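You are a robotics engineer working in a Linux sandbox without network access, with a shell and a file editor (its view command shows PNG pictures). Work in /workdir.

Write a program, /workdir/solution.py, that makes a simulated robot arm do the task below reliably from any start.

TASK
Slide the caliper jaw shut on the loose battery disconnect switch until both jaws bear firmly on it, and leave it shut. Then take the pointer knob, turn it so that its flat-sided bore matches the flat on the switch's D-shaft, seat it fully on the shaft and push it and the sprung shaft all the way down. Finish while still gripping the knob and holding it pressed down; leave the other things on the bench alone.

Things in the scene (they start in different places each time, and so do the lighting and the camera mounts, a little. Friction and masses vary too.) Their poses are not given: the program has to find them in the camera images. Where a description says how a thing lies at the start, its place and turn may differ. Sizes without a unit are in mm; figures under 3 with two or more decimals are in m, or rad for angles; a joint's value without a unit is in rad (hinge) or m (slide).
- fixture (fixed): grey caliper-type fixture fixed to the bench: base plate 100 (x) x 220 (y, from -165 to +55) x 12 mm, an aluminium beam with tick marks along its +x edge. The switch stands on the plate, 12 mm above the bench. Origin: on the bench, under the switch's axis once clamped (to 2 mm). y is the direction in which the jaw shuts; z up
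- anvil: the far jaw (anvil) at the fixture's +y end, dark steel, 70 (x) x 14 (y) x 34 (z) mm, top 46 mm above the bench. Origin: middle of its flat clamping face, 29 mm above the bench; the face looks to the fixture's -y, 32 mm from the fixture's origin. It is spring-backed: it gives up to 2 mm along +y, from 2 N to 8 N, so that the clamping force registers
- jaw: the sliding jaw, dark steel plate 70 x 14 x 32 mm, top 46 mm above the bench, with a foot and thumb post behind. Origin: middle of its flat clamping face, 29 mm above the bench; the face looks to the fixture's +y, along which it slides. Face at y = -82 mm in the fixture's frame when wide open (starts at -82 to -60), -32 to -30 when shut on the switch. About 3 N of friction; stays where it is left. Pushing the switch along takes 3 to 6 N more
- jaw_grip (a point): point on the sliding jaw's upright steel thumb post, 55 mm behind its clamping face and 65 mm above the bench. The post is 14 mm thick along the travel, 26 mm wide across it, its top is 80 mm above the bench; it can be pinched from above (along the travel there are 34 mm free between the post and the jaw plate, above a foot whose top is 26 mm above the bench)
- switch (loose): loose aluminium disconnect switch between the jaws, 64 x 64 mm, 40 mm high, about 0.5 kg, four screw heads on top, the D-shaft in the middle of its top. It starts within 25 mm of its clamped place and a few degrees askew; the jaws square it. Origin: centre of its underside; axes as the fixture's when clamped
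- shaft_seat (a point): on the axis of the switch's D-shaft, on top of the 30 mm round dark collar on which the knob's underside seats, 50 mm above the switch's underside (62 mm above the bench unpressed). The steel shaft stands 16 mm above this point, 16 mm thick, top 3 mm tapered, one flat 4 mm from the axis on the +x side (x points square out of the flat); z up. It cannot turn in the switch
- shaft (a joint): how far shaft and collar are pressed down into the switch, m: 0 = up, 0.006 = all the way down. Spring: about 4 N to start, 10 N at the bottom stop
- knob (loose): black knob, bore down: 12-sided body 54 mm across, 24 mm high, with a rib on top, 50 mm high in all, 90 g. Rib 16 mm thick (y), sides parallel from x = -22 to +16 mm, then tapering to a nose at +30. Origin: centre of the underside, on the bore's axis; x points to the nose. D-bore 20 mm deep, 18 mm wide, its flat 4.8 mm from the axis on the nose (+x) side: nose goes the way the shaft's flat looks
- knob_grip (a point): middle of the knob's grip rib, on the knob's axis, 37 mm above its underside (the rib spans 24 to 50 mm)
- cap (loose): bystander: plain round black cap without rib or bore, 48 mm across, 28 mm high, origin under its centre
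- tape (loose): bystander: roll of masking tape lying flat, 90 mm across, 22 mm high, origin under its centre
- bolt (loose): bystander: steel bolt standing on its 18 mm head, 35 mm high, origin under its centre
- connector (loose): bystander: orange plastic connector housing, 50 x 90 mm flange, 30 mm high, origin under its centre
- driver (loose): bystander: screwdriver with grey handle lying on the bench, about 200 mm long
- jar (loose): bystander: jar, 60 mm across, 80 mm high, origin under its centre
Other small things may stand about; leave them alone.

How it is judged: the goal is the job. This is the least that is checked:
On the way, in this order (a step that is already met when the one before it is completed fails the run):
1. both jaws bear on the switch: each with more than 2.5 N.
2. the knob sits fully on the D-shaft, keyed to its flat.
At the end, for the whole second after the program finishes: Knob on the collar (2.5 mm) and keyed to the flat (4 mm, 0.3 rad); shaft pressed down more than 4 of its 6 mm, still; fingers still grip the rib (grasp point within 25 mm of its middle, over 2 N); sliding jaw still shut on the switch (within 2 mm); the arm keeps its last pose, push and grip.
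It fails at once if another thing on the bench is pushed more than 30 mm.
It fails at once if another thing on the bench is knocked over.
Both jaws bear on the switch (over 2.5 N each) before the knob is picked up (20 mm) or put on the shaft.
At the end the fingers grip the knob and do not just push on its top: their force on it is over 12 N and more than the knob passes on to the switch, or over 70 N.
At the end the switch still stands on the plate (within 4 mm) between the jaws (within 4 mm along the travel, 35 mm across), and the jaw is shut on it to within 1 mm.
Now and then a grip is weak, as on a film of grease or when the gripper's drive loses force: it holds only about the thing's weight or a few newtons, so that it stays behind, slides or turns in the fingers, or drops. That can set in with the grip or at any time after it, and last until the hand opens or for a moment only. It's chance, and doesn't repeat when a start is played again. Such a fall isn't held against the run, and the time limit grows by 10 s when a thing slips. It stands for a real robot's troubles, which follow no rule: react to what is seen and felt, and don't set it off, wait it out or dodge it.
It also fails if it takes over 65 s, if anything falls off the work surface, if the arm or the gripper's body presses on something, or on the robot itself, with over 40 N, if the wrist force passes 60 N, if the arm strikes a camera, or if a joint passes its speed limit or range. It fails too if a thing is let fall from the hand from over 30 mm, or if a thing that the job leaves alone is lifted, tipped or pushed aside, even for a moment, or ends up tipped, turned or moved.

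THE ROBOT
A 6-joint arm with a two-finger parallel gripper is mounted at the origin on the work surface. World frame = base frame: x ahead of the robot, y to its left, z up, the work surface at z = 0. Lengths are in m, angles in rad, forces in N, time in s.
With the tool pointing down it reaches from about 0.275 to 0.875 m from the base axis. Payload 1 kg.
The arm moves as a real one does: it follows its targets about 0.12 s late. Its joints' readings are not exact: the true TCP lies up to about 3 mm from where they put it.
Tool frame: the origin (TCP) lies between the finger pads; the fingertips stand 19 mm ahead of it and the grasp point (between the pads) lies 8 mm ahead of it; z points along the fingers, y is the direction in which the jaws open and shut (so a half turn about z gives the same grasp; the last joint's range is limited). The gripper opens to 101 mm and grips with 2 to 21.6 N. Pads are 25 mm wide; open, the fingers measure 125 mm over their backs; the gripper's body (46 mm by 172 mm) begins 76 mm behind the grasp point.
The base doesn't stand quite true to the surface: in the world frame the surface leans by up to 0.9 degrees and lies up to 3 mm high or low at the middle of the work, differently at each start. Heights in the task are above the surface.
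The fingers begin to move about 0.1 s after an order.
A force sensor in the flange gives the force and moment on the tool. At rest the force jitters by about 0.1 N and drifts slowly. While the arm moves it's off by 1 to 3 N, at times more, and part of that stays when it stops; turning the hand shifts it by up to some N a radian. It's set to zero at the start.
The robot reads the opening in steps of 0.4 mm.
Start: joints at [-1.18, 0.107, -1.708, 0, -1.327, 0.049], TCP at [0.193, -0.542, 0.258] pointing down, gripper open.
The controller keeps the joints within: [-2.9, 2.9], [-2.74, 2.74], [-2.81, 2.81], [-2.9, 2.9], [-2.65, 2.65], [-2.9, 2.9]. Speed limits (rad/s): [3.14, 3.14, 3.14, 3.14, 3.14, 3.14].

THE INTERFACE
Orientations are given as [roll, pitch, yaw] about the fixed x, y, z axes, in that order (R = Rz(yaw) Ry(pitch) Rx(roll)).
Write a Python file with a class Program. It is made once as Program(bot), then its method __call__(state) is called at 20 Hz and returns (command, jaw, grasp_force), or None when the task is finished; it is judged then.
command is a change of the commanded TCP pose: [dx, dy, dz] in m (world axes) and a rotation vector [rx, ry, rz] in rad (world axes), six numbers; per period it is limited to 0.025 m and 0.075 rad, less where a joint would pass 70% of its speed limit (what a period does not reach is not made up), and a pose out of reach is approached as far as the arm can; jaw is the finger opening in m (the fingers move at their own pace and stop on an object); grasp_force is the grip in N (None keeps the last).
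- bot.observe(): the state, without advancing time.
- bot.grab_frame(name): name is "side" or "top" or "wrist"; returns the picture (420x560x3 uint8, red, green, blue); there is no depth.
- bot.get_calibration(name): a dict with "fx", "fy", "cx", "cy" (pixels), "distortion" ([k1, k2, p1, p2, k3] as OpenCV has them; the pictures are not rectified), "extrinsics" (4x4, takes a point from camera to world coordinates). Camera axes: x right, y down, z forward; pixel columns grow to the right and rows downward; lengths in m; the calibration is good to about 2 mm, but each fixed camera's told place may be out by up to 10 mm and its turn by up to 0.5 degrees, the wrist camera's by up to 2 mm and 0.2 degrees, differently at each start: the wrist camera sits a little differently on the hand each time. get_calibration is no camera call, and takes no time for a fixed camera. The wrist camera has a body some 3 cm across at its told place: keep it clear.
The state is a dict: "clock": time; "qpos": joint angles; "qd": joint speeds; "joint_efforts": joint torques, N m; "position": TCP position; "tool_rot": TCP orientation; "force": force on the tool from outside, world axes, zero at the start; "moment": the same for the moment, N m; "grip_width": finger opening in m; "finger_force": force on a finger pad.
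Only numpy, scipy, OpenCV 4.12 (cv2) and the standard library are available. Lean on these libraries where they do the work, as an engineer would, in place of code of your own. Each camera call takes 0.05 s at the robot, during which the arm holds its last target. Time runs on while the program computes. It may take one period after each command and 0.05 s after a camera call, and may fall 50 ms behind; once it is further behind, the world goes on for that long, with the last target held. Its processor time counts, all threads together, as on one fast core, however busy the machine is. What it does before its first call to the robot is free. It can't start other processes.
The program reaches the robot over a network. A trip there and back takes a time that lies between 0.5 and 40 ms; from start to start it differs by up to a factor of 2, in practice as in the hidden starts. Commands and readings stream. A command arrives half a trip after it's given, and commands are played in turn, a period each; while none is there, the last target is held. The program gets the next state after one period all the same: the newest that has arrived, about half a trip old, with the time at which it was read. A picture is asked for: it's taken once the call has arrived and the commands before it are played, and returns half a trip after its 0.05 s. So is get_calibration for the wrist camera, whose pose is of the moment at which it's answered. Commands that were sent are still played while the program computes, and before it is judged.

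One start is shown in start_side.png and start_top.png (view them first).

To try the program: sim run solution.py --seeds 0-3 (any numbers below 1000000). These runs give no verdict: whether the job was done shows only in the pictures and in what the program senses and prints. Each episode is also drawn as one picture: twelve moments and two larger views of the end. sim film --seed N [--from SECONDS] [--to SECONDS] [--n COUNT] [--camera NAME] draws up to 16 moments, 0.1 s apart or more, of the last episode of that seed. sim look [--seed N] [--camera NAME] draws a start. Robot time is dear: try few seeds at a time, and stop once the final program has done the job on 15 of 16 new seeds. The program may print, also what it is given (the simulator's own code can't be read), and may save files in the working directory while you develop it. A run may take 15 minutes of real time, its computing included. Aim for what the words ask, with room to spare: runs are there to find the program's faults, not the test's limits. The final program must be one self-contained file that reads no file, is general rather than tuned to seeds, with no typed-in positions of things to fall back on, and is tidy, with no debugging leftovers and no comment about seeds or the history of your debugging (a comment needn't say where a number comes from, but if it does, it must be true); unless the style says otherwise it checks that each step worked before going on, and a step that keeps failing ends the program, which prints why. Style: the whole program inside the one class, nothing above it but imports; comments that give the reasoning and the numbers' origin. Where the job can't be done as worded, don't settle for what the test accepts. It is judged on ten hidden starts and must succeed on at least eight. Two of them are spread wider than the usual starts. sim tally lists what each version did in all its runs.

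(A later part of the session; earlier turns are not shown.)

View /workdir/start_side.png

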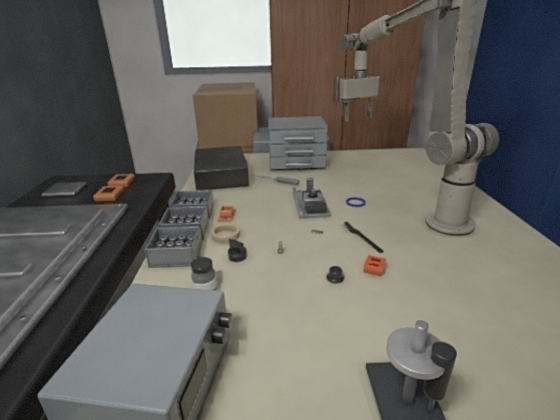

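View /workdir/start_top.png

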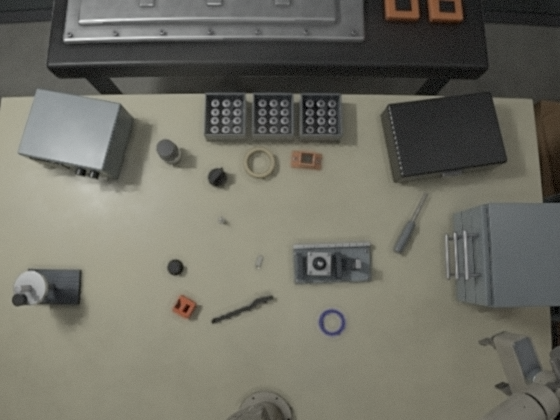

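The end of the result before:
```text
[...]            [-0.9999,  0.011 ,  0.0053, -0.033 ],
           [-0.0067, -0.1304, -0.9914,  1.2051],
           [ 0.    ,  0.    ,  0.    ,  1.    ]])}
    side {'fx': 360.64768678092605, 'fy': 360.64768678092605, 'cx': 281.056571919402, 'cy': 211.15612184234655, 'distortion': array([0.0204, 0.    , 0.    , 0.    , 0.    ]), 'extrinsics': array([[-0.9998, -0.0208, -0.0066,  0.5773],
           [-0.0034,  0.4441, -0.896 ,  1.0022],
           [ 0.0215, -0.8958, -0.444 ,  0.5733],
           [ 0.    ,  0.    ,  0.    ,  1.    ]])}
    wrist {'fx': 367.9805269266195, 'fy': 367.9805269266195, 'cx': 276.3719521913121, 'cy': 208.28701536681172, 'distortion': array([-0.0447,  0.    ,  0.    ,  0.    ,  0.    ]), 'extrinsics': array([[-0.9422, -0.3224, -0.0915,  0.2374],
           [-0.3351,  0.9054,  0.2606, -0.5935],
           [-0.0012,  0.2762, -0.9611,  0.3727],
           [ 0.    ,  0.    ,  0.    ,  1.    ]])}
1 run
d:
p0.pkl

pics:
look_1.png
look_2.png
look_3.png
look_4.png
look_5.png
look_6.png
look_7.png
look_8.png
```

```bash
cd /workdir; mkdir -p tops; for s in $(seq 0 39); do f=$(sim look --seed $s --camera top | awk '{print $2}'); mv $f tops/$s.png; done; python3 -c "
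import cv2,numpy as np
im=[cv2.resize(cv2.imread(f'tops/{i}.png')[130:330,130:400],None,fx=1.4,fy=1.4,interpolation=cv2.INTER_CUBIC) for i in range(6,36)]
cv2.imwrite('m.png',np.vstack([np.hstack(im[i:i+5]) for i in range(0,30,5)]))
"; sim tally
```

View /workdir/m.png

```text
version 1, p0.py: 1 runs, on seeds 0; peak wrist force 0 N, highest fall 0 mm, largest shift of a thing to be left alone 0 mm
The program as it stands hasn't run.
```

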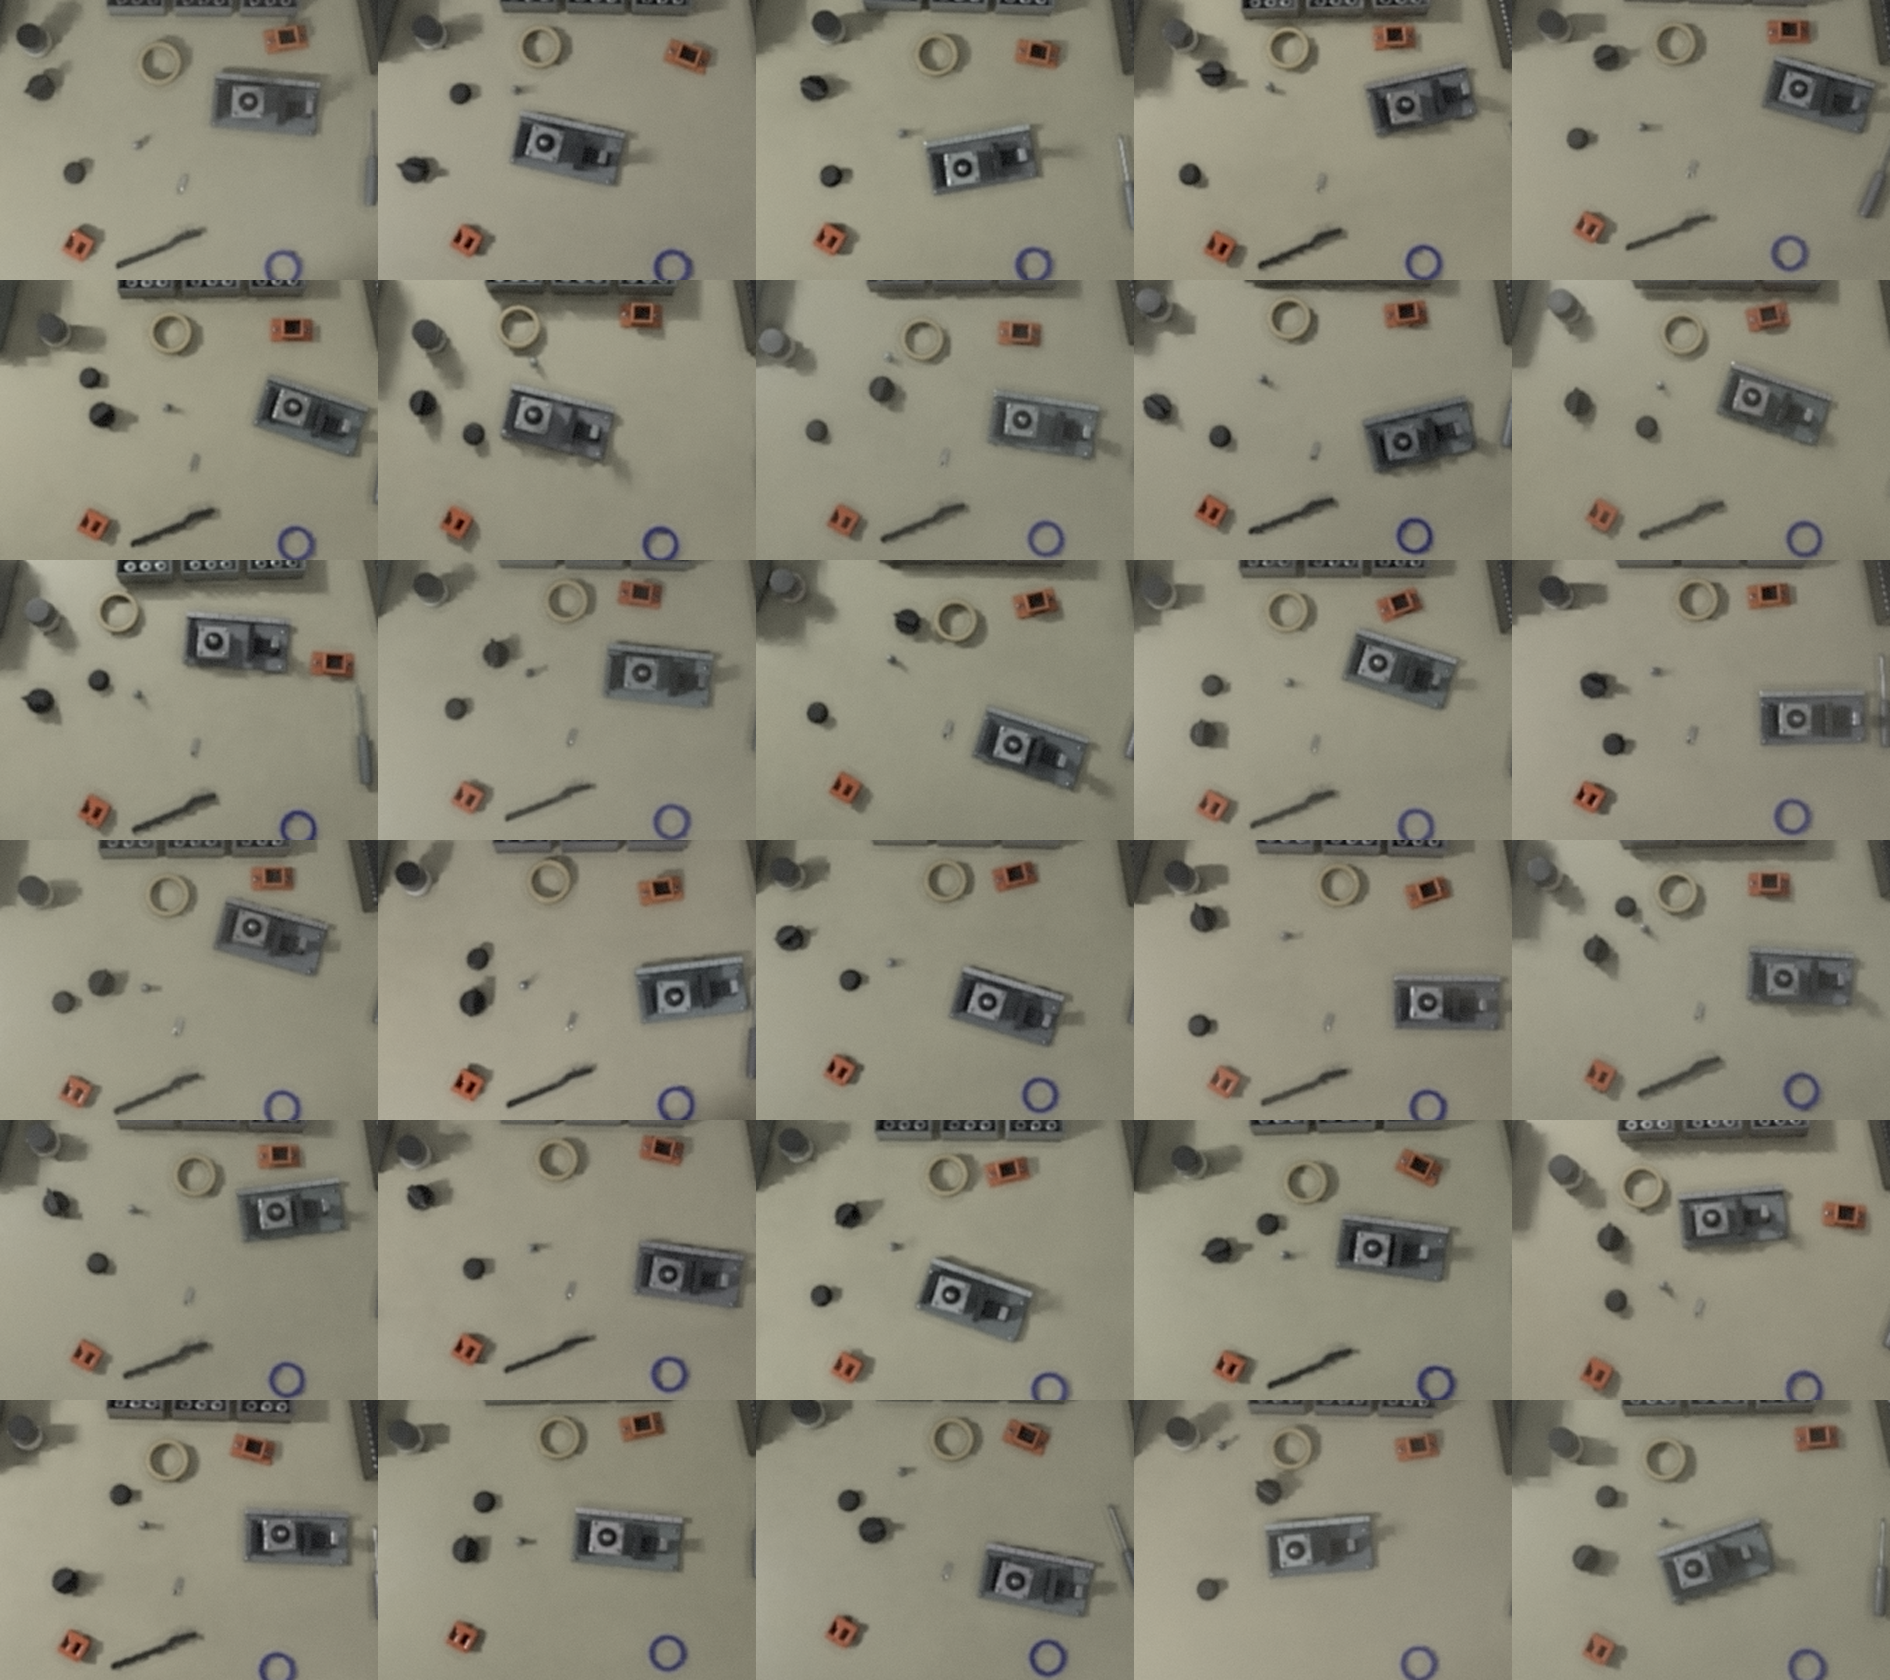

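```bash
cd /workdir; cat > top.py <<'E'
import numpy as np, cv2, pickle, time
def project(cal,P):
    T=cal['extrinsics']; q=(P-T[:3,3])@T[:3,:3]
    xy=q[...,:2]/q[...,2:]; r2=(xy**2).sum(-1,keepdims=True)
    return xy*(1+cal['distortion'][0]*r2)*[cal['fx'],cal['fy']]+[cal['cx'],cal['cy']]
S=0.003
def ortho(img,cal,z):
    xs=np.arange(0.15,0.95,S); ys=np.arange(-0.65,0.65,S)
    X,Y=np.meshgrid(xs,ys)
    uv=project(cal,np.dstack([X,Y,X*0+z])).astype(np.float32)
    return cv2.remap(img,uv,None,cv2.INTER_LINEAR,borderMode=cv2.BORDER_REPLICATE).astype(np.float32),X,Y
def detect(img,cal):
    o,X,Y=ortho(img,cal,0.025)
    g=o.mean(2)+8
    yel=(o[...,:2].mean(2)-o[...,2])/g
    ref=np.median(yel)
    grey=np.clip(1.5-2*yel/ref,0,1).astype(np.float32)
    lg=np.log(g)
    n=52; u,v=np.meshgrid(np.arange(-n,n+1)*S,np.arange(-n,n+1)*S)
    best=(-9,)
    for yaw in np.arange(0,np.pi,np.pi/24):
        a=u*np.cos(yaw)+v*np.sin(yaw); b=-u*np.sin(yaw)+v*np.cos(yaw)
        ins=(abs(a)<.05)&(abs(b)<.11); rim=(abs(a)<.068)&(abs(b)<.128)&~ins
        sc=cv2.filter2D(grey,-1,(ins/ins.sum()-rim/rim.sum()).astype(np.float32))
        i=np.unravel_index(sc.argmax(),sc.shape)
        if sc[i]>best[0]: best=(sc[i],X[i],Y[i],yaw)
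    # dark discs
    n=16; u,v=np.meshgrid(np.arange(-n,n+1)*S,np.arange(-n,n+1)*S); r=np.hypot(u,v)
    ins=r<.026
    m=cv2.filter2D(lg,-1,(ins/ins.sum()).astype(np.float32))
    secs=[]
    for k in range(8):
        s=(r>.032)&(r<.045)&(np.cos(np.arctan2(v,u)-k*np.pi/4)>.9)
        secs.append(cv2.filter2D(lg,-1,(s/s.sum()).astype(np.float32)))
    sc=(np.sort(secs,0)[:4].mean(0)-m)*(cv2.blur(grey,(9,9))>.5)
    pk=(sc==cv2.dilate(sc,np.ones((15,15))))&(sc>.15)
    c=sorted(zip(sc[pk],X[pk],Y[pk]),reverse=True)
    return best,c,grey
if __name__=='__main__':
    cal=pickle.load(open('d/p0.pkl','rb'))['top'][0]
    out=[]
    for s in range(40):
        img=cv2.imread(f'tops/{s}.png'); t=time.process_time()
        b,c,grey=detect(img[...,::-1].copy(),cal); print(s,np.round(b,2),np.round([k[0] for k in c],2),round(time.process_time()-t,2))
        R=np.array([[np.cos(b[3]),-np.sin(b[3])],[np.sin(b[3]),np.cos(b[3])]])
        P=np.array([[-.05,-.11],[.05,-.11],[.05,.11],[-.05,.11]])@R.T+b[1:3]
        cv2.polylines(img,[project(cal,np.c_[P,[.025]*4]).astype(np.int32)],True,(0,0,255))
        for j,k in enumerate(c[:4]):
            cv2.putText(img,str(j),tuple(project(cal,np.array([k[1],k[2],.025])).astype(int)),0,.5,(0,0,255))
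        out.append(img[110:330,110:420])
    cv2.imwrite('m.png',np.vstack([np.hstack(out[i:i+5]) for i in range(0,40,5)]))
E
python3 top.py
```

View /workdir/m.png

```text
0 [0.83 0.37 0.65 0.  ] [0.77 0.75 0.37 0.34 0.28 0.26 0.26 0.25 0.24 0.23 0.19 0.19 0.16] 0.74
1 [0.77 0.47 0.   0.26] [1.02 0.68 0.65 0.47 0.29 0.25 0.23 0.2  0.2  0.17 0.16] 0.81
2 [0.86 0.39 0.65 0.  ] [0.86 0.75 0.7  0.42 0.37 0.32 0.31 0.31 0.26 0.26 0.25 0.2  0.2  0.18
 0.17 0.17 0.16] 0.81
3 [ 0.81  0.5  -0.18  0.  ] [0.77 0.73 0.51 0.46 0.34 0.32 0.27 0.24 0.22 0.19 0.18 0.18 0.15] 0.79
4 [0.78 0.38 0.62 0.  ] [0.76 0.71 0.42 0.36 0.34 0.31 0.29 0.25 0.25 0.22 0.21 0.2  0.19 0.18
 0.17 0.17 0.15 0.15] 0.74
5 [0.83 0.38 0.65 0.  ] [0.94 0.69 0.37 0.34 0.24 0.23 0.23 0.17 0.17 0.17 0.17 0.16 0.16] 0.79
6 [0.87 0.37 0.65 0.  ] [0.53 0.52 0.3  0.25 0.21 0.2  0.2  0.2  0.19 0.18] 0.85
7 [0.76 0.51 0.01 2.88] [0.73 0.73 0.49 0.36 0.28 0.28 0.27 0.27 0.26 0.24 0.21 0.2  0.19 0.19
 0.16] 0.88
8 [0.83 0.39 0.64 0.  ] [0.78 0.75 0.69 0.59 0.38 0.31 0.26 0.24 0.24 0.23 0.19 0.17 0.16] 0.79
9 [ 0.81  0.61 -0.19  0.26] [0.99 0.73 0.63 0.38 0.36 0.3  0.29 0.28 0.22 0.21 0.21 0.19] 0.73
10 [ 0.76  0.62 -0.24  2.88] [0.24 0.21 0.21 0.19 0.17 0.16] 0.81
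11 [ 0.8   0.53 -0.24  2.75] [0.93 0.78 0.71 0.36 0.35 0.33 0.29 0.24 0.23 0.19 0.18 0.18 0.18 0.18
 0.18 0.18 0.17 0.16 0.16] 0.82
12 [0.88 0.38 0.65 0.  ] [0.95 0.65 0.42 0.42 0.31 0.29 0.28 0.27 0.25 0.19 0.18 0.18 0.18 0.17
 0.17 0.16] 0.83
13 [ 0.8   0.52 -0.19  3.01] [0.55 0.51 0.27 0.24 0.2  0.19 0.19 0.18 0.18 0.16 0.15] 0.82
14 [0.91 0.41 0.65 0.  ] [0.7  0.68 0.38 0.29 0.25 0.23 0.22 0.2  0.2  0.2  0.18 0.18 0.17 0.17
 0.15] 0.81
15 [ 0.81  0.56 -0.14  2.75] [0.19 0.19 0.18 0.18 0.17 0.16 0.16 0.15 0.15 0.15] 0.83
16 [ 0.78  0.65 -0.09  3.01] [0.84 0.82 0.72 0.47 0.46 0.32 0.32 0.3  0.27 0.26 0.21 0.2  0.18 0.17
 0.17] 0.83
17 [ 0.74  0.58 -0.18  3.01] [0.33 0.24 0.23 0.2  0.18 0.17 0.16] 0.83
18 [ 0.8   0.43 -0.17  2.88] [0.81 0.7  0.42 0.33 0.3  0.28 0.26 0.22 0.21 0.19 0.17 0.15] 0.78
19 [0.78 0.37 0.65 0.  ] [0.61 0.31 0.19 0.18 0.18 0.17 0.17 0.16 0.15 0.15] 0.8
20 [0.84 0.39 0.65 0.  ] [0.76 0.71 0.37 0.32 0.31 0.29 0.27 0.24 0.22 0.22 0.15] 0.82
21 [ 0.78  0.62 -0.16  2.88] [0.29 0.27 0.23 0.18 0.16] 0.8
22 [0.8  0.37 0.62 0.  ] [0.93 0.72 0.6  0.34 0.28 0.27 0.26 0.24 0.23 0.21 0.2  0.19 0.18 0.17
 0.17 0.17 0.17 0.16 0.16 0.16 0.16] 0.83
23 [ 0.79  0.47 -0.12  2.88] [0.84 0.73 0.28 0.27 0.26 0.25 0.24 0.23 0.19 0.18 0.17 0.17] 0.82
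24 [ 0.78  0.48 -0.24  0.  ] [0.76 0.68 0.67 0.32 0.31 0.27 0.27 0.27 0.21 0.21 0.2  0.19 0.18 0.16
 0.16] 0.83
25 [ 0.8   0.53 -0.2   3.01] [0.47 0.21 0.19 0.18 0.17 0.17 0.17 0.16 0.16 0.16] 0.81
26 [ 0.82  0.63 -0.21  0.13] [0.66 0.64 0.36 0.34 0.31 0.27 0.27 0.25 0.2  0.2  0.18 0.17 0.17] 0.81
27 [ 0.78  0.5  -0.24  3.01] [0.79 0.69 0.3  0.3  0.27 0.27 0.26 0.25 0.17 0.16] 0.81
28 [ 0.78  0.45 -0.05  2.75] [0.94 0.71 0.49 0.37 0.3  0.27 0.26 0.25 0.22 0.21 0.21 0.19 0.18 0.16
 0.16] 0.79
29 [ 0.78  0.55 -0.14  3.01] [0.73 0.72 0.42 0.34 0.32 0.31 0.31 0.29 0.27 0.24 0.22 0.21 0.17 0.15] 0.78
30 [ 0.77  0.62 -0.06  0.13] [0.64 0.54 0.29 0.27 0.23 0.22 0.16 0.16] 0.79
31 [0.83 0.38 0.65 0.  ] [0.85 0.7  0.46 0.38 0.31 0.3  0.29 0.26 0.24 0.19 0.18 0.17 0.17] 0.84
32 [ 0.78  0.53 -0.12  3.01] [0.83 0.75 0.39 0.28 0.26 0.25 0.22 0.22 0.18 0.18 0.18 0.16] 0.9
33 [ 0.75  0.44 -0.18  2.88] [0.77 0.75 0.37 0.29 0.28 0.27 0.26 0.24 0.24 0.24 0.24 0.21 0.2  0.18
 0.17] 0.82
34 [0.76 0.39 0.63 0.  ] [0.42 0.2  0.19 0.18 0.17 0.15 0.15 0.15] 0.81
35 [0.78 0.36 0.63 0.  ] [0.23 0.2  0.19 0.18 0.17 0.17] 0.8
36 [0.78 0.39 0.64 0.  ] [0.65 0.57 0.34 0.28 0.27 0.26 0.24 0.23 0.2  0.2  0.18 0.18 0.17] 0.8
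37 [0.8  0.35 0.62 0.  ] [0.83 0.74 0.72 0.67 0.37 0.36 0.32 0.3  0.27 0.26 0.26 0.26 0.26 0.21
 0.18 0.18 0.17 0.16 0.15 0.15 0.15] 0.8
38 [ 0.79  0.5  -0.1   0.13] [0.62 0.51 0.26 0.25 0.2  0.2  0.19 0.18 0.16 0.16 0.15] 0.81
39 [ 0.79  0.54 -0.11  3.01] [0.89 0.72 0.47 0.43 0.32 0.26 0.23 0.21 0.21 0.21 0.17 0.17 0.16 0.15] 0.84
```

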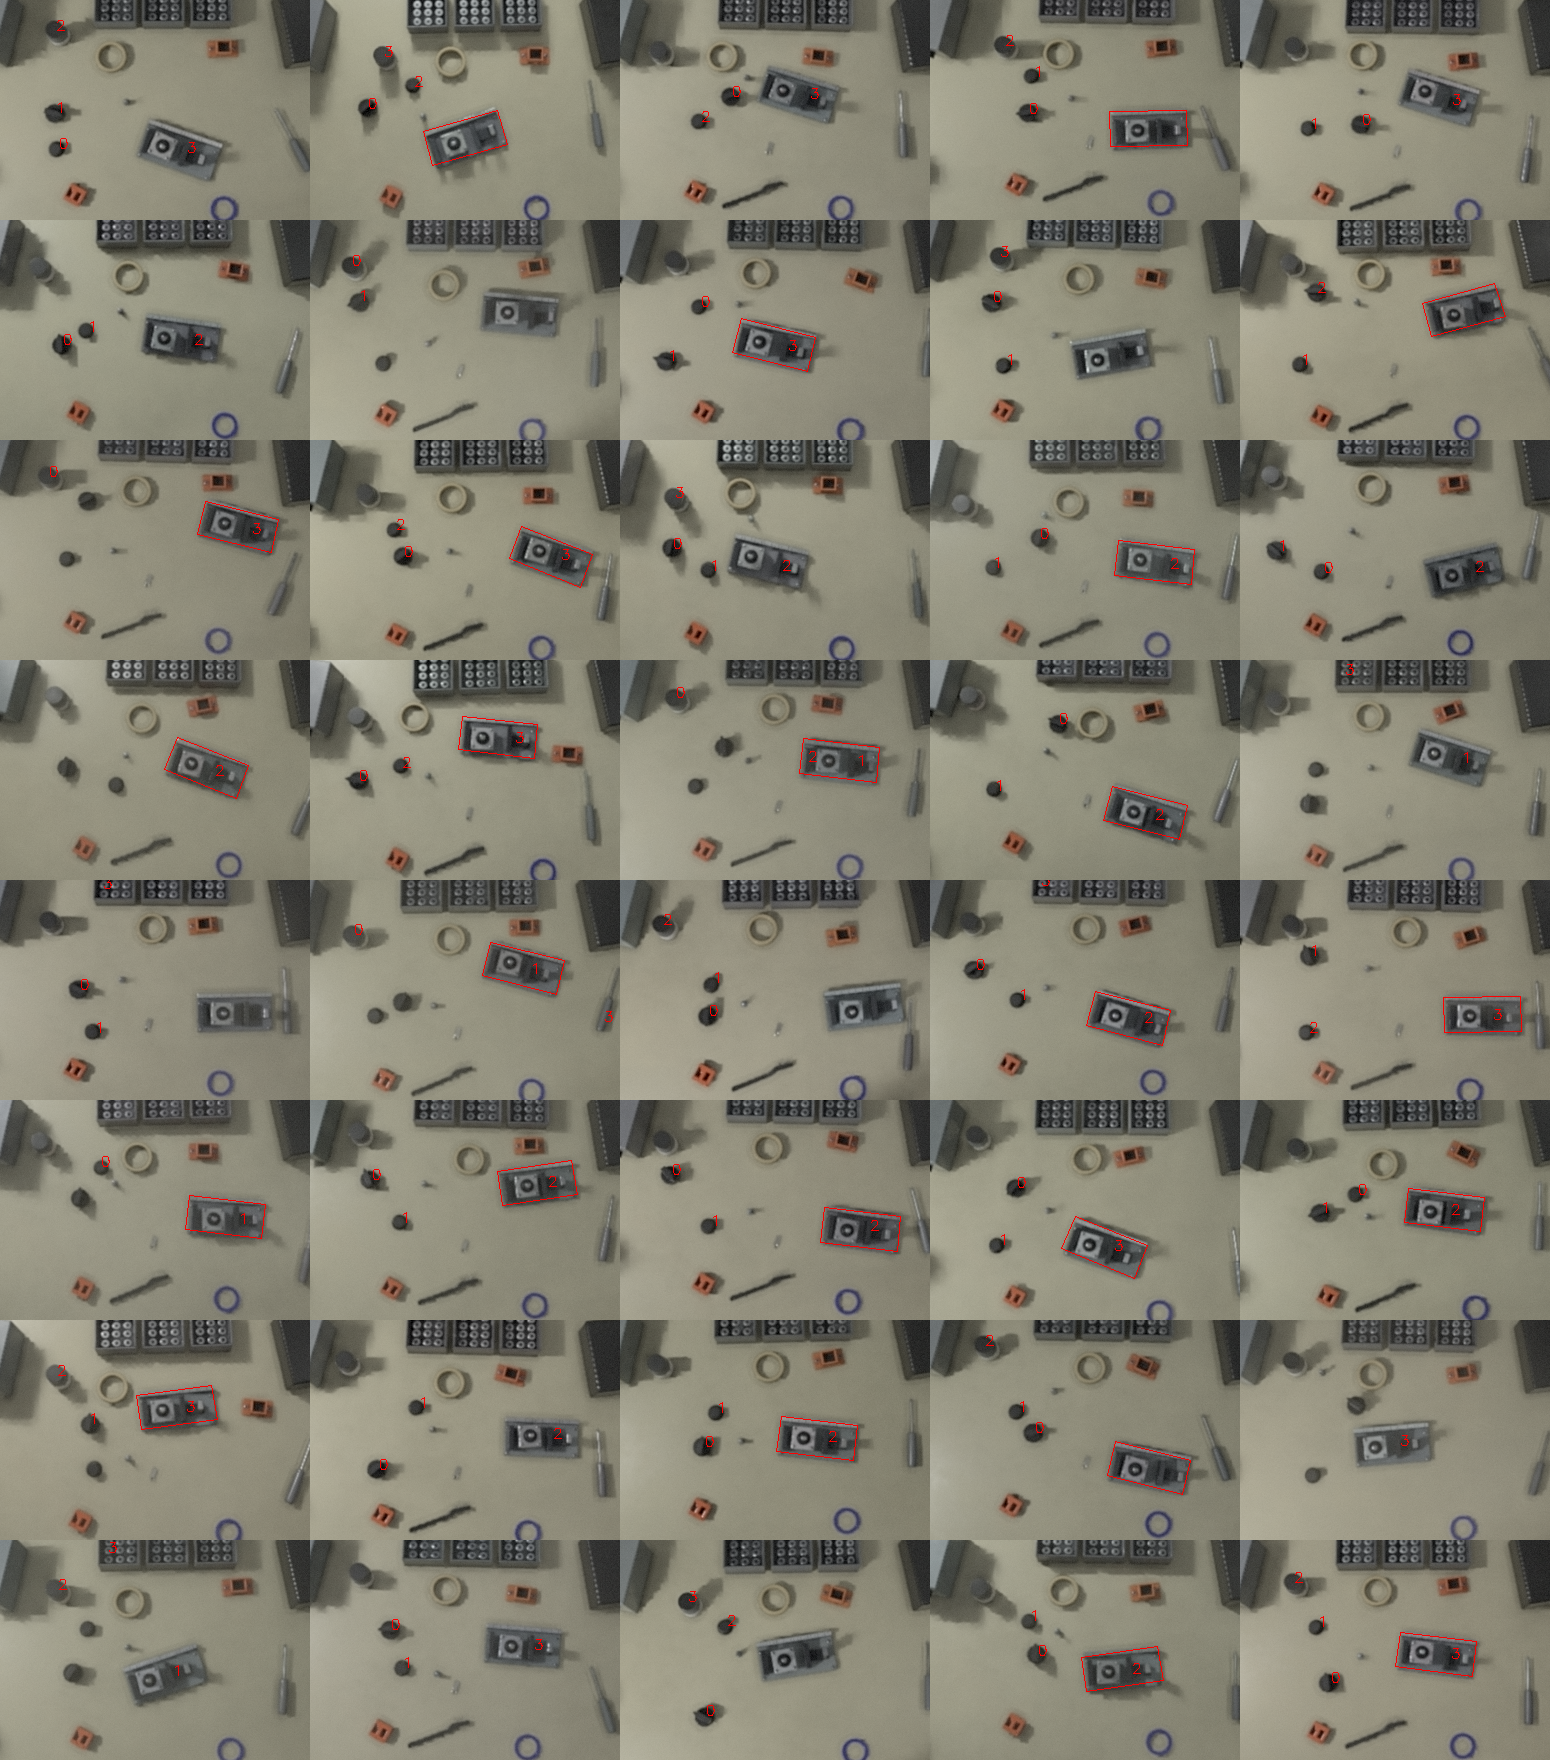

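```bash
cd /workdir; python3 - <<'E'
s=open('top.py').read()
a=s.index('def detect'); b=s.index("if __name__")
s=s[:a]+'''def detect(img,cal):
    o,X,Y=ortho(img,cal,0.03)
    g=o.mean(2)+8
    yel=(o[...,:2].mean(2)-o[...,2])/g
    grey=np.clip(1.5-2*yel/np.median(yel),0,1).astype(np.float32)
    lg=np.log(g)
    n=16; u,v=np.meshgrid(np.arange(-n,n+1)*S,np.arange(-n,n+1)*S); r=np.hypot(u,v); ang=np.arctan2(v,u)
    mean=lambda m: cv2.filter2D(lg,-1,(m/m.sum()).astype(np.float32))
    def spots(inner,r0,r1,k):
        secs=np.sort([mean((r>r0)&(r<r1)&(np.cos(ang-j*np.pi/4)>.9)) for j in range(8)],0)
        sc=secs[:k].mean(0)-mean(inner)
        pk=(sc==cv2.dilate(sc,np.ones((11,11))))&(sc>.1)
        return sorted(zip(sc[pk],X[pk],Y[pk]),reverse=True)
    a,b=np.meshgrid(np.arange(-.066,.067,.006),np.arange(-.126,.127,.006))
    ins=(abs(a)<.05)&(abs(b)<.11); w=(ins/ins.sum()-~ins/(~ins).sum()).ravel()
    yaw,off=[k.ravel()[:,None] for k in np.meshgrid(np.arange(-np.pi,np.pi,np.pi/36),[.03,.04,.05])]
    a=a.ravel()[None];b=b.ravel()[None]-off
    dx=a*np.cos(yaw)-b*np.sin(yaw); dy=a*np.sin(yaw)+b*np.cos(yaw)
    res=[]
    for sc,x,y in spots((r>.007)&(r<.015),.019,.029,4)[:25]:
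        f=cv2.remap(grey,((x+dx-X[0,0])/S).astype(np.float32),((y+dy-Y[0,0])/S).astype(np.float32),cv2.INTER_LINEAR,borderMode=cv2.BORDER_REPLICATE)@w
        i=f.argmax(); res.append((f[i]+min(sc,.4),x,y,yaw[i,0],off[i,0],sc))
    res.sort(reverse=True)
    print(np.round([k[0] for k in res[:3]],2),end=' ')
    return res[0],spots(r<.026,.032,.045,5),grey
'''+s[b:].replace("[.05,.11],[-.05,.11]])@R.T","[.05,.11],[-.05,.11]])@R.T-R[:,1]*b[4]").replace("for k in c]","for k in c[:5]]")
open('top.py','w').write(s)
E
python3 top.py
```

View /workdir/m.png

```text
[1.17 1.17 0.9 ] 0 [ 1.17  0.42 -0.09  2.79  0.04  0.4 ] [0.79 0.77 0.51 0.45 0.41] 0.79
[1.2  0.65 0.64] 1 [1.2  0.46 0.04 0.35 0.04 0.68] [1.06 0.8  0.67 0.53 0.45] 0.73
[1.21 1.17 0.93] 2 [ 1.21  0.61 -0.02 -0.26  0.04  0.74] [0.89 0.75 0.71 0.52 0.48] 0.74
[1.24 1.14 0.98] 3 [ 1.24  0.5  -0.15 -0.    0.03  0.75] [0.82 0.74 0.58 0.55 0.49] 0.72
[1.19 1.18 1.06] 4 [ 1.19  0.57 -0.16  2.79  0.05  0.45] [0.8  0.72 0.59 0.57 0.45] 0.7
[1.16 1.15 0.83] 5 [ 1.16  0.53 -0.02 -0.09  0.05  0.77] [0.98 0.7  0.57 0.42 0.4 ] 0.69
[1.16 0.9  0.7 ] 6 [ 1.16  0.6  -0.12 -0.09  0.03  0.55] [0.6  0.57 0.55 0.45 0.33] 0.71
[1.19 1.18 0.95] 7 [ 1.19  0.52  0.05 -0.26  0.04  0.82] [0.77 0.74 0.64 0.49 0.43] 0.71
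[1.18 1.12 0.91] 8 [ 1.18  0.49 -0.12 -3.05  0.05  0.47] [0.82 0.76 0.73 0.64 0.51] 0.74
[1.18 1.12 0.93] 9 [ 1.18  0.59 -0.16  0.26  0.03  0.72] [1.1  0.74 0.67 0.5  0.43] 0.74
[1.19 1.06 0.84] 10 [ 1.19  0.63 -0.2  -0.26  0.04  0.67] [0.66 0.57 0.51 0.41 0.27] 0.73
[1.19 1.13 0.83] 11 [ 1.19  0.55 -0.21 -0.35  0.04  0.62] [0.96 0.89 0.72 0.6  0.43] 0.73
[1.22 1.15 0.7 ] 12 [ 1.22  0.53  0.07 -0.26  0.05  0.78] [0.99 0.67 0.51 0.47 0.43] 0.71
[1.23 0.96 0.69] 13 [ 1.23  0.52 -0.15 -0.17  0.04  0.59] [0.61 0.56 0.45 0.29 0.28] 0.73
[1.13 1.11 0.87] 14 [ 1.13  0.48 -0.15  0.35  0.04  0.67] [0.71 0.7  0.63 0.41 0.39] 0.73
[1.21 0.73 0.68] 15 [ 1.21  0.57 -0.1  -0.35  0.04  0.53] [0.59 0.53 0.42 0.25 0.25] 0.72
[1.17 1.16 0.81] 16 [ 1.17  0.65 -0.05 -0.09  0.04  0.87] [0.88 0.83 0.73 0.56 0.52] 0.72
[1.18 0.88 0.73] 17 [ 1.18  0.58 -0.15 -0.09  0.03  0.62] [0.64 0.59 0.42 0.38 0.33] 0.71
[1.16 1.1  0.86] 18 [ 1.16  0.43 -0.13 -0.26  0.03  0.81] [0.85 0.72 0.59 0.47 0.38] 0.71
[1.19 1.05 0.65] 19 [ 1.19  0.6  -0.11 -0.26  0.05  0.66] [0.8  0.57 0.57 0.55 0.35] 0.72
[1.23 0.88 0.82] 20 [ 1.23  0.49 -0.19 -0.    0.03  0.47] [0.79 0.72 0.52 0.39 0.37] 0.74
[1.15 1.03 0.63] 21 [ 1.15  0.63 -0.12 -0.35  0.04  0.58] [0.57 0.53 0.43 0.37 0.32] 0.7
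[1.05 1.02 0.96] 22 [ 1.05  0.49 -0.21  0.17  0.04  0.73] [0.97 0.73 0.6  0.53 0.44] 0.7
[1.21 1.01 0.81] 23 [ 1.21  0.48 -0.08 -0.26  0.04  0.87] [0.86 0.73 0.57 0.42 0.34] 0.72
[1.22 0.77 0.74] 24 [ 1.22  0.48 -0.21 -0.    0.04  0.76] [0.75 0.73 0.67 0.59 0.49] 0.72
[1.14 0.71 0.65] 25 [ 1.14  0.53 -0.16 -0.    0.03  0.54] [0.62 0.56 0.45 0.24 0.23] 0.71
[1.21 0.99 0.8 ] 26 [ 1.21  0.62 -0.18  0.17  0.03  0.57] [0.7  0.66 0.49 0.44 0.37] 0.72
[1.19 1.17 0.81] 27 [ 1.19  0.5  -0.2  -0.09  0.04  0.72] [0.84 0.7  0.49 0.33 0.33] 0.72
[1.16 1.15 0.85] 28 [ 1.16  0.45 -0.01 -0.26  0.04  0.87] [0.97 0.73 0.65 0.55 0.48] 0.73
[1.16 1.04 0.88] 29 [ 1.16  0.55 -0.09 -0.09  0.04  0.73] [0.77 0.74 0.51 0.49 0.46] 0.73
[1.19 1.03 0.73] 30 [ 1.19  0.61 -0.02  0.09  0.04  0.55] [0.67 0.64 0.57 0.56 0.38] 0.71
[1.2  1.14 0.97] 31 [ 1.2   0.54 -0.18 -0.09  0.03  0.62] [0.9  0.71 0.51 0.48 0.41] 0.72
[1.21 1.15 0.85] 32 [ 1.21  0.53 -0.08 -0.09  0.04  0.89] [0.87 0.75 0.54 0.43 0.41] 0.73
[1.11 1.01 0.79] 33 [ 1.11  0.44 -0.14 -0.09  0.04  0.71] [0.8  0.75 0.51 0.42 0.36] 0.7
[1.19 0.94 0.88] 34 [1.19 0.51 0.06 0.09 0.05 0.57] [0.55 0.5  0.43 0.4  0.35] 0.74
[1.2  0.9  0.67] 35 [1.2  0.47 0.02 0.35 0.05 0.5 ] [0.52 0.51 0.4  0.33 0.3 ] 0.73
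[1.19 0.95 0.9 ] 36 [ 1.19  0.56 -0.13 -0.09  0.03  0.55] [0.68 0.59 0.42 0.37 0.3 ] 0.74
[1.18 1.16 1.11] 37 [ 1.18  0.54 -0.11 -3.05  0.05  0.48] [0.87 0.81 0.73 0.72 0.52] 0.7
[1.16 1.   0.82] 38 [ 1.16  0.49 -0.06  0.09  0.04  0.58] [0.66 0.58 0.47 0.34 0.29] 0.74
[1.2  1.05 0.82] 39 [ 1.2   0.55 -0.07 -0.17  0.04  0.77] [0.92 0.73 0.52 0.51 0.46] 0.72
```

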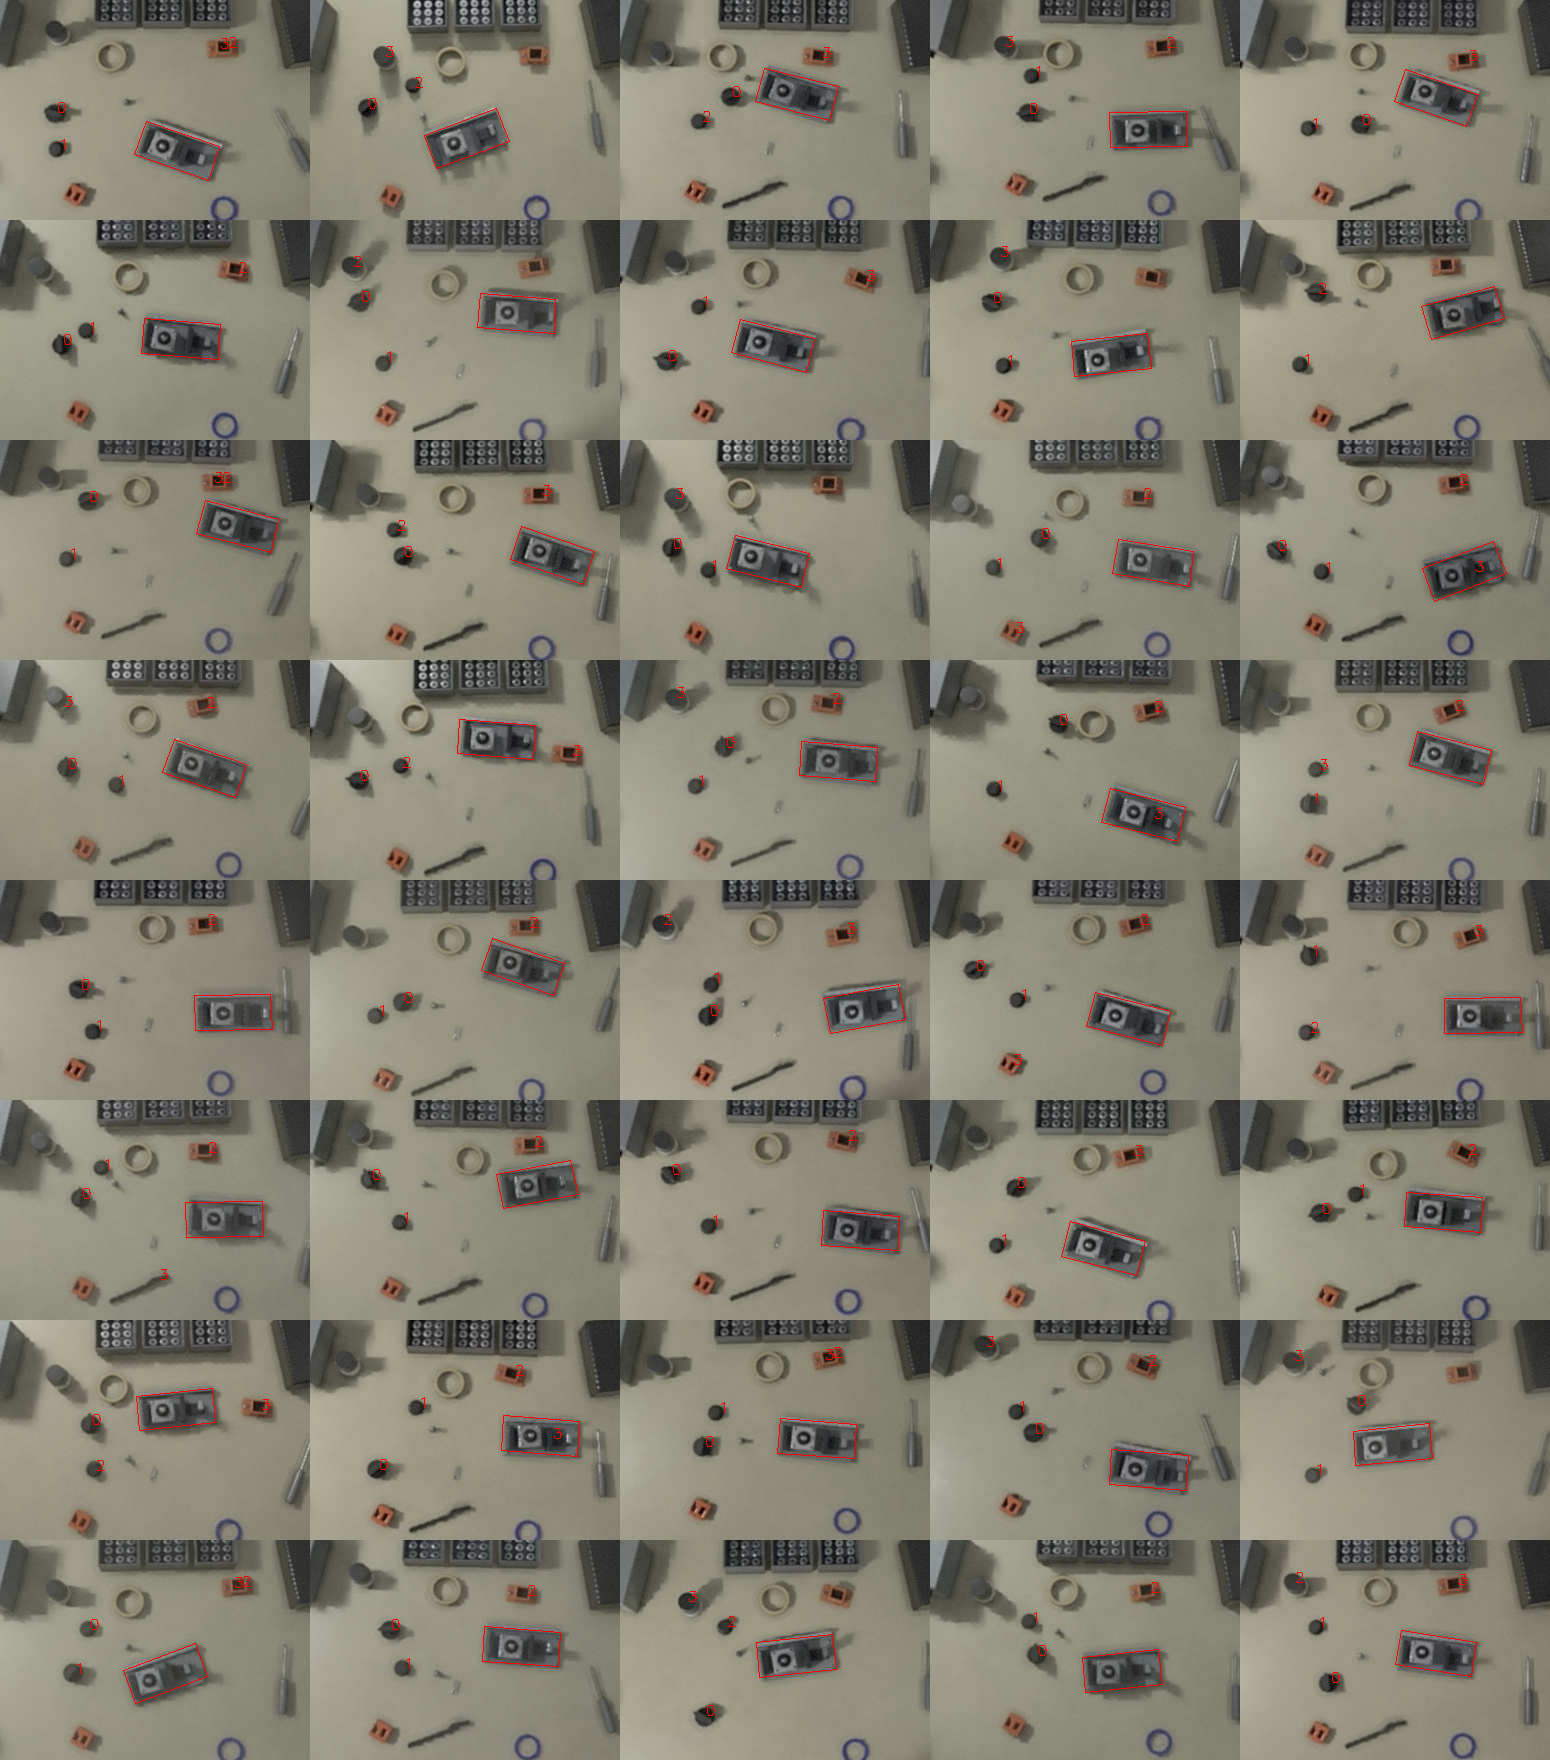

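```bash
cd /workdir; sed -i 's/f\[i\]+min(sc,.4)/2*f[i]+sc/' top.py; python3 top.py | awk '{print $1,$2,$3,$4,$5,$6,$7,$8,$9,$10,$11}' | head -40
python3 - <<'E'
s=open('/workdir/top.py').read()
s=s[:s.index("if __name__")]
s+='''
from scipy.spatial.transform import Rotation as Rot
class Program:
    def __init__(s,bot):
        s.bot=bot; s.log=[]; s.shots=[]; s.g=s.run(); s.jaw=.1; s.st=bot.observe()
    def __call__(s,st):
        s.st=st
        try: c=next(s.g)
        except StopIteration:
            pickle.dump((s.log,s.shots),open('/workdir/d/e_%d.pkl'%(time.time()*10%1e6),'wb')); return None
        s.log.append((st,c)); return c,s.jaw,21.6
    def move(s,p,yaw,v=.3,wait=14):
        d=np.array(p)-s.st['position']
        r=(Rot.from_euler('xyz',[np.pi,0,yaw])*Rot.from_euler('xyz',s.st['tool_rot']).inv()).as_rotvec()
        n=int(max(np.linalg.norm(d)/v,np.linalg.norm(r)/.9,.5)*20)
        t=np.linspace(0,1,n+1); w=np.diff(.5-.5*np.cos(np.pi*t))
        for k in w: yield np.r_[d,r]*k
        for k in range(wait): yield np.zeros(6)
        print(round(s.st['clock'],2),'err',np.round(s.st['position']-p,4),np.round(s.st['tool_rot'],3),np.round(s.st['force'],1))
    def shot(s,name):
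        im=s.bot.grab_frame('wrist'); s.shots.append((name,im,s.bot.get_calibration('wrist'),s.st))
    def run(s):
        img=s.bot.grab_frame('top'); cal=s.bot.get_calibration('top'); s.shots.append(('top',img,cal,s.st))
        s.shots.append(('side',s.bot.grab_frame('side'),s.bot.get_calibration('side'),s.st))
        b,c,_=detect(img,cal); print(b,c[:2])
        for k in range(5): yield np.zeros(6)
        o=np.array([b[1],b[2],0]); yaw=b[3]; ex=np.array([np.cos(yaw),np.sin(yaw),0]); ey=np.array([-ex[1],ex[0],0]); ez=np.array([0,0,1.])
        for a,bb,z,dy in [(-.04,-.02,.18,0),(-.05,-.07,.13,0),(-.04,0.02,.125,0),(0,0.0,.14,0)]:
            yield from s.move(o+a*ex+bb*ey+z*ez,yaw+dy); s.shot('fix')
        s.jaw=0
        yield from s.move(o+.14*ez,yaw); s.shot('fix')
        s.shots.append(('side',s.bot.grab_frame('side'),s.bot.get_calibration('side'),s.st))
        s.jaw=.1
        k=np.array([c[0][1],c[0][2],0])
        for a,bb,z,y in [(-.04,0.02,.14,0),(-.03,-.02,.11,0),(0,0,.11,1.)]:
            yield from s.move(k+[a,bb,z],y); s.shot('knob')
'''
open('/workdir/p1.py','w').write(s)
E
sim run p1.py --seeds 0-2; ls d
```

```text
[2.32 1.95 1.49] 0 [ 2.32 0.45 -0.02 -0.26 0.05 0.79]
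[2.27 1.14 1.08] 1 [2.27 0.46 0.04 0.35 0.04 0.68] [1.06
[2.35 2.01 1.63] 2 [ 2.35 0.61 -0.02 -0.26 0.04 0.74]
[2.43 1.93 1.73] 3 [ 2.43 0.5 -0.15 -0. 0.03 0.75]
[2.35 2.04 1.83] 4 [ 2.35 0.61 -0.08 -0.35 0.04 0.79]
[2.29 1.93 1.32] 5 [ 2.29 0.53 -0.02 -0.09 0.05 0.77]
[2.08 1.6 1.11] 6 [ 2.08 0.6 -0.12 -0.09 0.03 0.55]
[2.39 2.02 1.54] 7 [ 2.39 0.52 0.05 -0.26 0.04 0.82]
[2.34 2.02 1.49] 8 [ 2.34 0.47 -0.03 0.26 0.04 0.89]
[2.28 1.91 1.54] 9 [ 2.28 0.59 -0.16 0.26 0.03 0.72]
[2.26 1.83 1.47] 10 [ 2.26 0.63 -0.2 -0.26 0.04 0.67]
[2.19 1.89 1.34] 11 [ 2.19 0.55 -0.21 -0.35 0.04 0.62]
[2.42 1.92 1.13] 12 [ 2.42 0.53 0.07 -0.26 0.05 0.78]
[2.25 1.73 1.18] 13 [ 2.25 0.52 -0.15 -0.17 0.04 0.59]
[2.13 1.89 1.42] 14 [ 2.13 0.48 -0.15 0.35 0.04 0.67]
[2.16 1.13 1.08] 15 [ 2.16 0.57 -0.1 -0.35 0.04 0.53]
[2.4 1.96 1.26] 16 [ 2.4 0.65 -0.05 -0.09 0.04 0.87]
[2.17 1.59 1.29] 17 [ 2.17 0.58 -0.15 -0.09 0.03 0.62]
[2.32 1.85 1.5 ] 18 [ 2.32 0.43 -0.13 -0.26 0.03
[2.24 1.8 1.09] 19 [ 2.24 0.6 -0.11 -0.26 0.05 0.66]
[2.13 1.55 1.33] 20 [ 2.13 0.49 -0.19 -0. 0.03 0.47]
[2.07 1.82 1.05] 21 [ 2.07 0.63 -0.12 -0.35 0.04 0.58]
[2.03 1.74 1.64] 22 [ 2.03 0.49 -0.21 0.17 0.04 0.73]
[2.5 1.76 1.25] 23 [ 2.5 0.48 -0.08 -0.26 0.04 0.87]
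[2.4 1.28 1.18] 24 [ 2.4 0.48 -0.21 -0. 0.04 0.76]
[2.02 1.18 1.05] 25 [ 2.02 0.53 -0.16 -0. 0.03 0.54]
[2.19 1.78 1.37] 26 [ 2.19 0.62 -0.18 0.17 0.03 0.57]
[2.3 1.97 1.35] 27 [ 2.3 0.5 -0.2 -0.09 0.04 0.72]
[2.39 1.91 1.53] 28 [ 2.39 0.45 -0.01 -0.26 0.04 0.87]
[2.26 1.78 1.53] 29 [ 2.26 0.55 -0.09 -0.09 0.04 0.73]
[2.14 1.79 1.24] 30 [ 2.14 0.61 -0.02 0.09 0.04 0.55]
[2.22 1.93 1.6 ] 31 [ 2.22 0.54 -0.18 -0.09 0.03
[2.51 1.93 1.35] 32 [ 2.51 0.53 -0.08 -0.09 0.04 0.89]
[2.13 1.73 1.32] 33 [ 2.13 0.44 -0.14 -0.09 0.04 0.71]
[2.16 1.7 1.6 ] 34 [2.16 0.51 0.06 0.09 0.05 0.57]
[2.1 1.65 1.16] 35 [2.1 0.47 0.02 0.35 0.05 0.5 ]
[2.12 1.7 1.61] 36 [ 2.12 0.56 -0.13 -0.09 0.03 0.55]
[2.49 2.04 1.9 ] 37 [ 2.49 0.53 -0.02 0.17 0.04
[2.1 1.8 1.38] 38 [ 2.1 0.49 -0.06 0.09 0.04 0.58]
[2.37 1.79 1.33] 39 [ 2.37 0.55 -0.07 -0.17 0.04 0.77]
seed 0: ran (15.14 s, 0.34 s of it while the program computed)
  peaks (forces smoothed over 0.04 s; joint_speed as a share of its limit): {'wrist_N': 1.37, 'joint_speed': 0.44}
  printed:
    [2.33 1.96 1.51] (np.float64(2.3349562879813197), np.float64(0.4500000000000003), np.float64(-0.01699999999999946), np.float64(-0.2617993877991527), np.float64(0.05), np.float32(0.80083036)) [(np.float32(0.7861204), np.float64(0.5490000000000004), np.float64(0.2890000000000008)), (np.float32(0.77632904), np.float64(0.4440000000000003), np.float64(0.2800000000000008))]
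    3.29 err [ 0.0016 -0.0064  0.0136] [ 3.14  -0.025 -0.262] [-5.3 -1.5 -0.7]
    4.6 err [0.0006 0.0002 0.0004] [-3.141e+00 -1.000e-03 -2.610e-01] [-4.8 -1.2 -0.2]
    5.91 err [-0.0006 -0.0002 -0.0003] [ 3.141e+00  1.000e-03 -2.630e-01] [-5.2 -1.6 -0.5]
    7.22 err [-0.0002  0.0002 -0.0003] [ 3.141e+00  1.000e-03 -2.610e-01] [-5.6 -0.9 -0.6]
    8.53 err [0.0003 0.     0.0003] [-3.141e+00 -1.000e-03 -2.620e-01] [-5.2 -0.9 -0.5]
    10.51 err [ 0.     -0.0004 -0.0001] [ 3.141e+00  0.000e+00 -1.000e-03] [-6.  -2.5 -0.4]
    11.82 err [0.0003 0.0005 0.0004] [-3.141e+00 -1.000e-03  1.000e-03] [-5.6 -2.6 -0.6]
    13.72 err [-0.0005 -0.0001 -0.0007] [-3.142e+00  1.000e-03  1.000e+00] [-7.1 -8.5 -0.4]
seed 1: ran (15.12 s, 0.38 s of it while the program computed)
  peaks (forces smoothed over 0.04 s; joint_speed as a share of its limit): {'wrist_N': 1.57, 'joint_speed': 0.44}
  printed:
    [2.22 1.21 1.13] (np.float64(2.223295850457159), np.float64(0.4500000000000003), np.float64(0.06100000000000061), np.float64(0.34906585039886195), np.float64(0.04), np.float32(0.63840675)) [(np.float32(1.0376368), np.float64(0.5550000000000004), np.float64(0.31000000000000083)), (np.float32(0.7923646), np.float64(0.9480000000000007), np.float64(0.502000000000001))]
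    3.48 err [ 0.0017 -0.0062  0.0078] [ 3.14  -0.014  0.349] [0.5 5.4 0. ]
    4.78 err [0.0005 0.0003 0.0004] [ 3.141e+00 -1.000e-03  3.500e-01] [ 0.8  5.9 -0.2]
    6.09 err [-0.0003 -0.0004 -0.0001] [-3.141e+00  1.000e-03  3.480e-01] [ 0.7  5.4 -0.1]
    7.4 err [-0.0003  0.0002 -0.0005] [-3.141e+00  1.000e-03  3.500e-01] [ 0.8  5.6 -0.2]
    8.71 err [0.0002 0.     0.0002] [ 3.142e+00 -1.000e-03  3.490e-01] [ 0.6  5.4 -0. ]
    10.49 err [ 0.0001 -0.0004 -0.0001] [ 3.141e+00  0.000e+00 -1.000e-03] [ 1.4  4.2 -0.3]
    11.8 err [0.0002 0.0005 0.0004] [-3.141e+00 -1.000e-03  1.000e-03] [ 1.2  4.3 -0.2]
    13.71 err [-0.0005 -0.0001 -0.0007] [-3.142e+00  1.000e-03  1.000e+00] [-1.4  6.7 -0.1]
seed 2: ran (14.93 s, 0.38 s of it while the program computed)
  peaks (forces smoothed over 0.04 s; joint_speed as a share of its limit): {'wrist_N': 2.03, 'joint_speed': 0.44}
  printed:
    [2.2  1.91 1.61] (np.float64(2.2007911840616843), np.float64(0.6150000000000004), np.float64(-0.01699999999999946), np.float64(-0.2617993877991527), np.float64(0.04), np.float32(0.68091536)) [(np.float32(0.8957093), np.float64(0.5940000000000004), np.float64(0.13600000000000068)), (np.float32(0.7232137), np.float64(0.5190000000000003), np.float64(0.22300000000000075))]
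    3.58 err [ 0.0016 -0.0066  0.0137] [ 3.14  -0.025 -0.262] [0.1 0.8 0.1]
    4.88 err [0.0006 0.0002 0.0004] [-3.141e+00 -1.000e-03 -2.610e-01] [0.6 1.1 0.2]
    6.19 err [-0.0005  0.     -0.0004] [ 3.141e+00  1.000e-03 -2.620e-01] [-0.3  1.1  0.3]
    7.5 err [-0.0001 -0.0002 -0.0002] [ 3.141e+00  1.000e-03 -2.620e-01] [-0.5  1.4 -0. ]
    8.81 err [0.0001 0.0002 0.0002] [-3.141e+00 -1.000e-03 -2.610e-01] [-0.   1.  -0.1]
    10.3 err [ 0.0002 -0.0004  0.0001] [-3.142e+00 -0.000e+00 -1.000e-03] [ 0.1  1.2 -0.3]
    11.61 err [-0.0001  0.0003 -0.0002] [3.141e+00 0.000e+00 1.000e-03] [-0.4  1.8 -0.1]
    13.52 err [-0.0001  0.0001  0.    ] [-3.142  0.     1.   ] [-1.8  1.5 -0.2]
seed 0 drawn, picture: /workdir/pics/film_4_0.png
seed 1 drawn, picture: /workdir/pics/film_4_1.png
seed 2 drawn, picture: /workdir/pics/film_4_2.png
3 run
e_168174.pkl
e_168180.pkl
e_168181.pkl
p0.pkl
```

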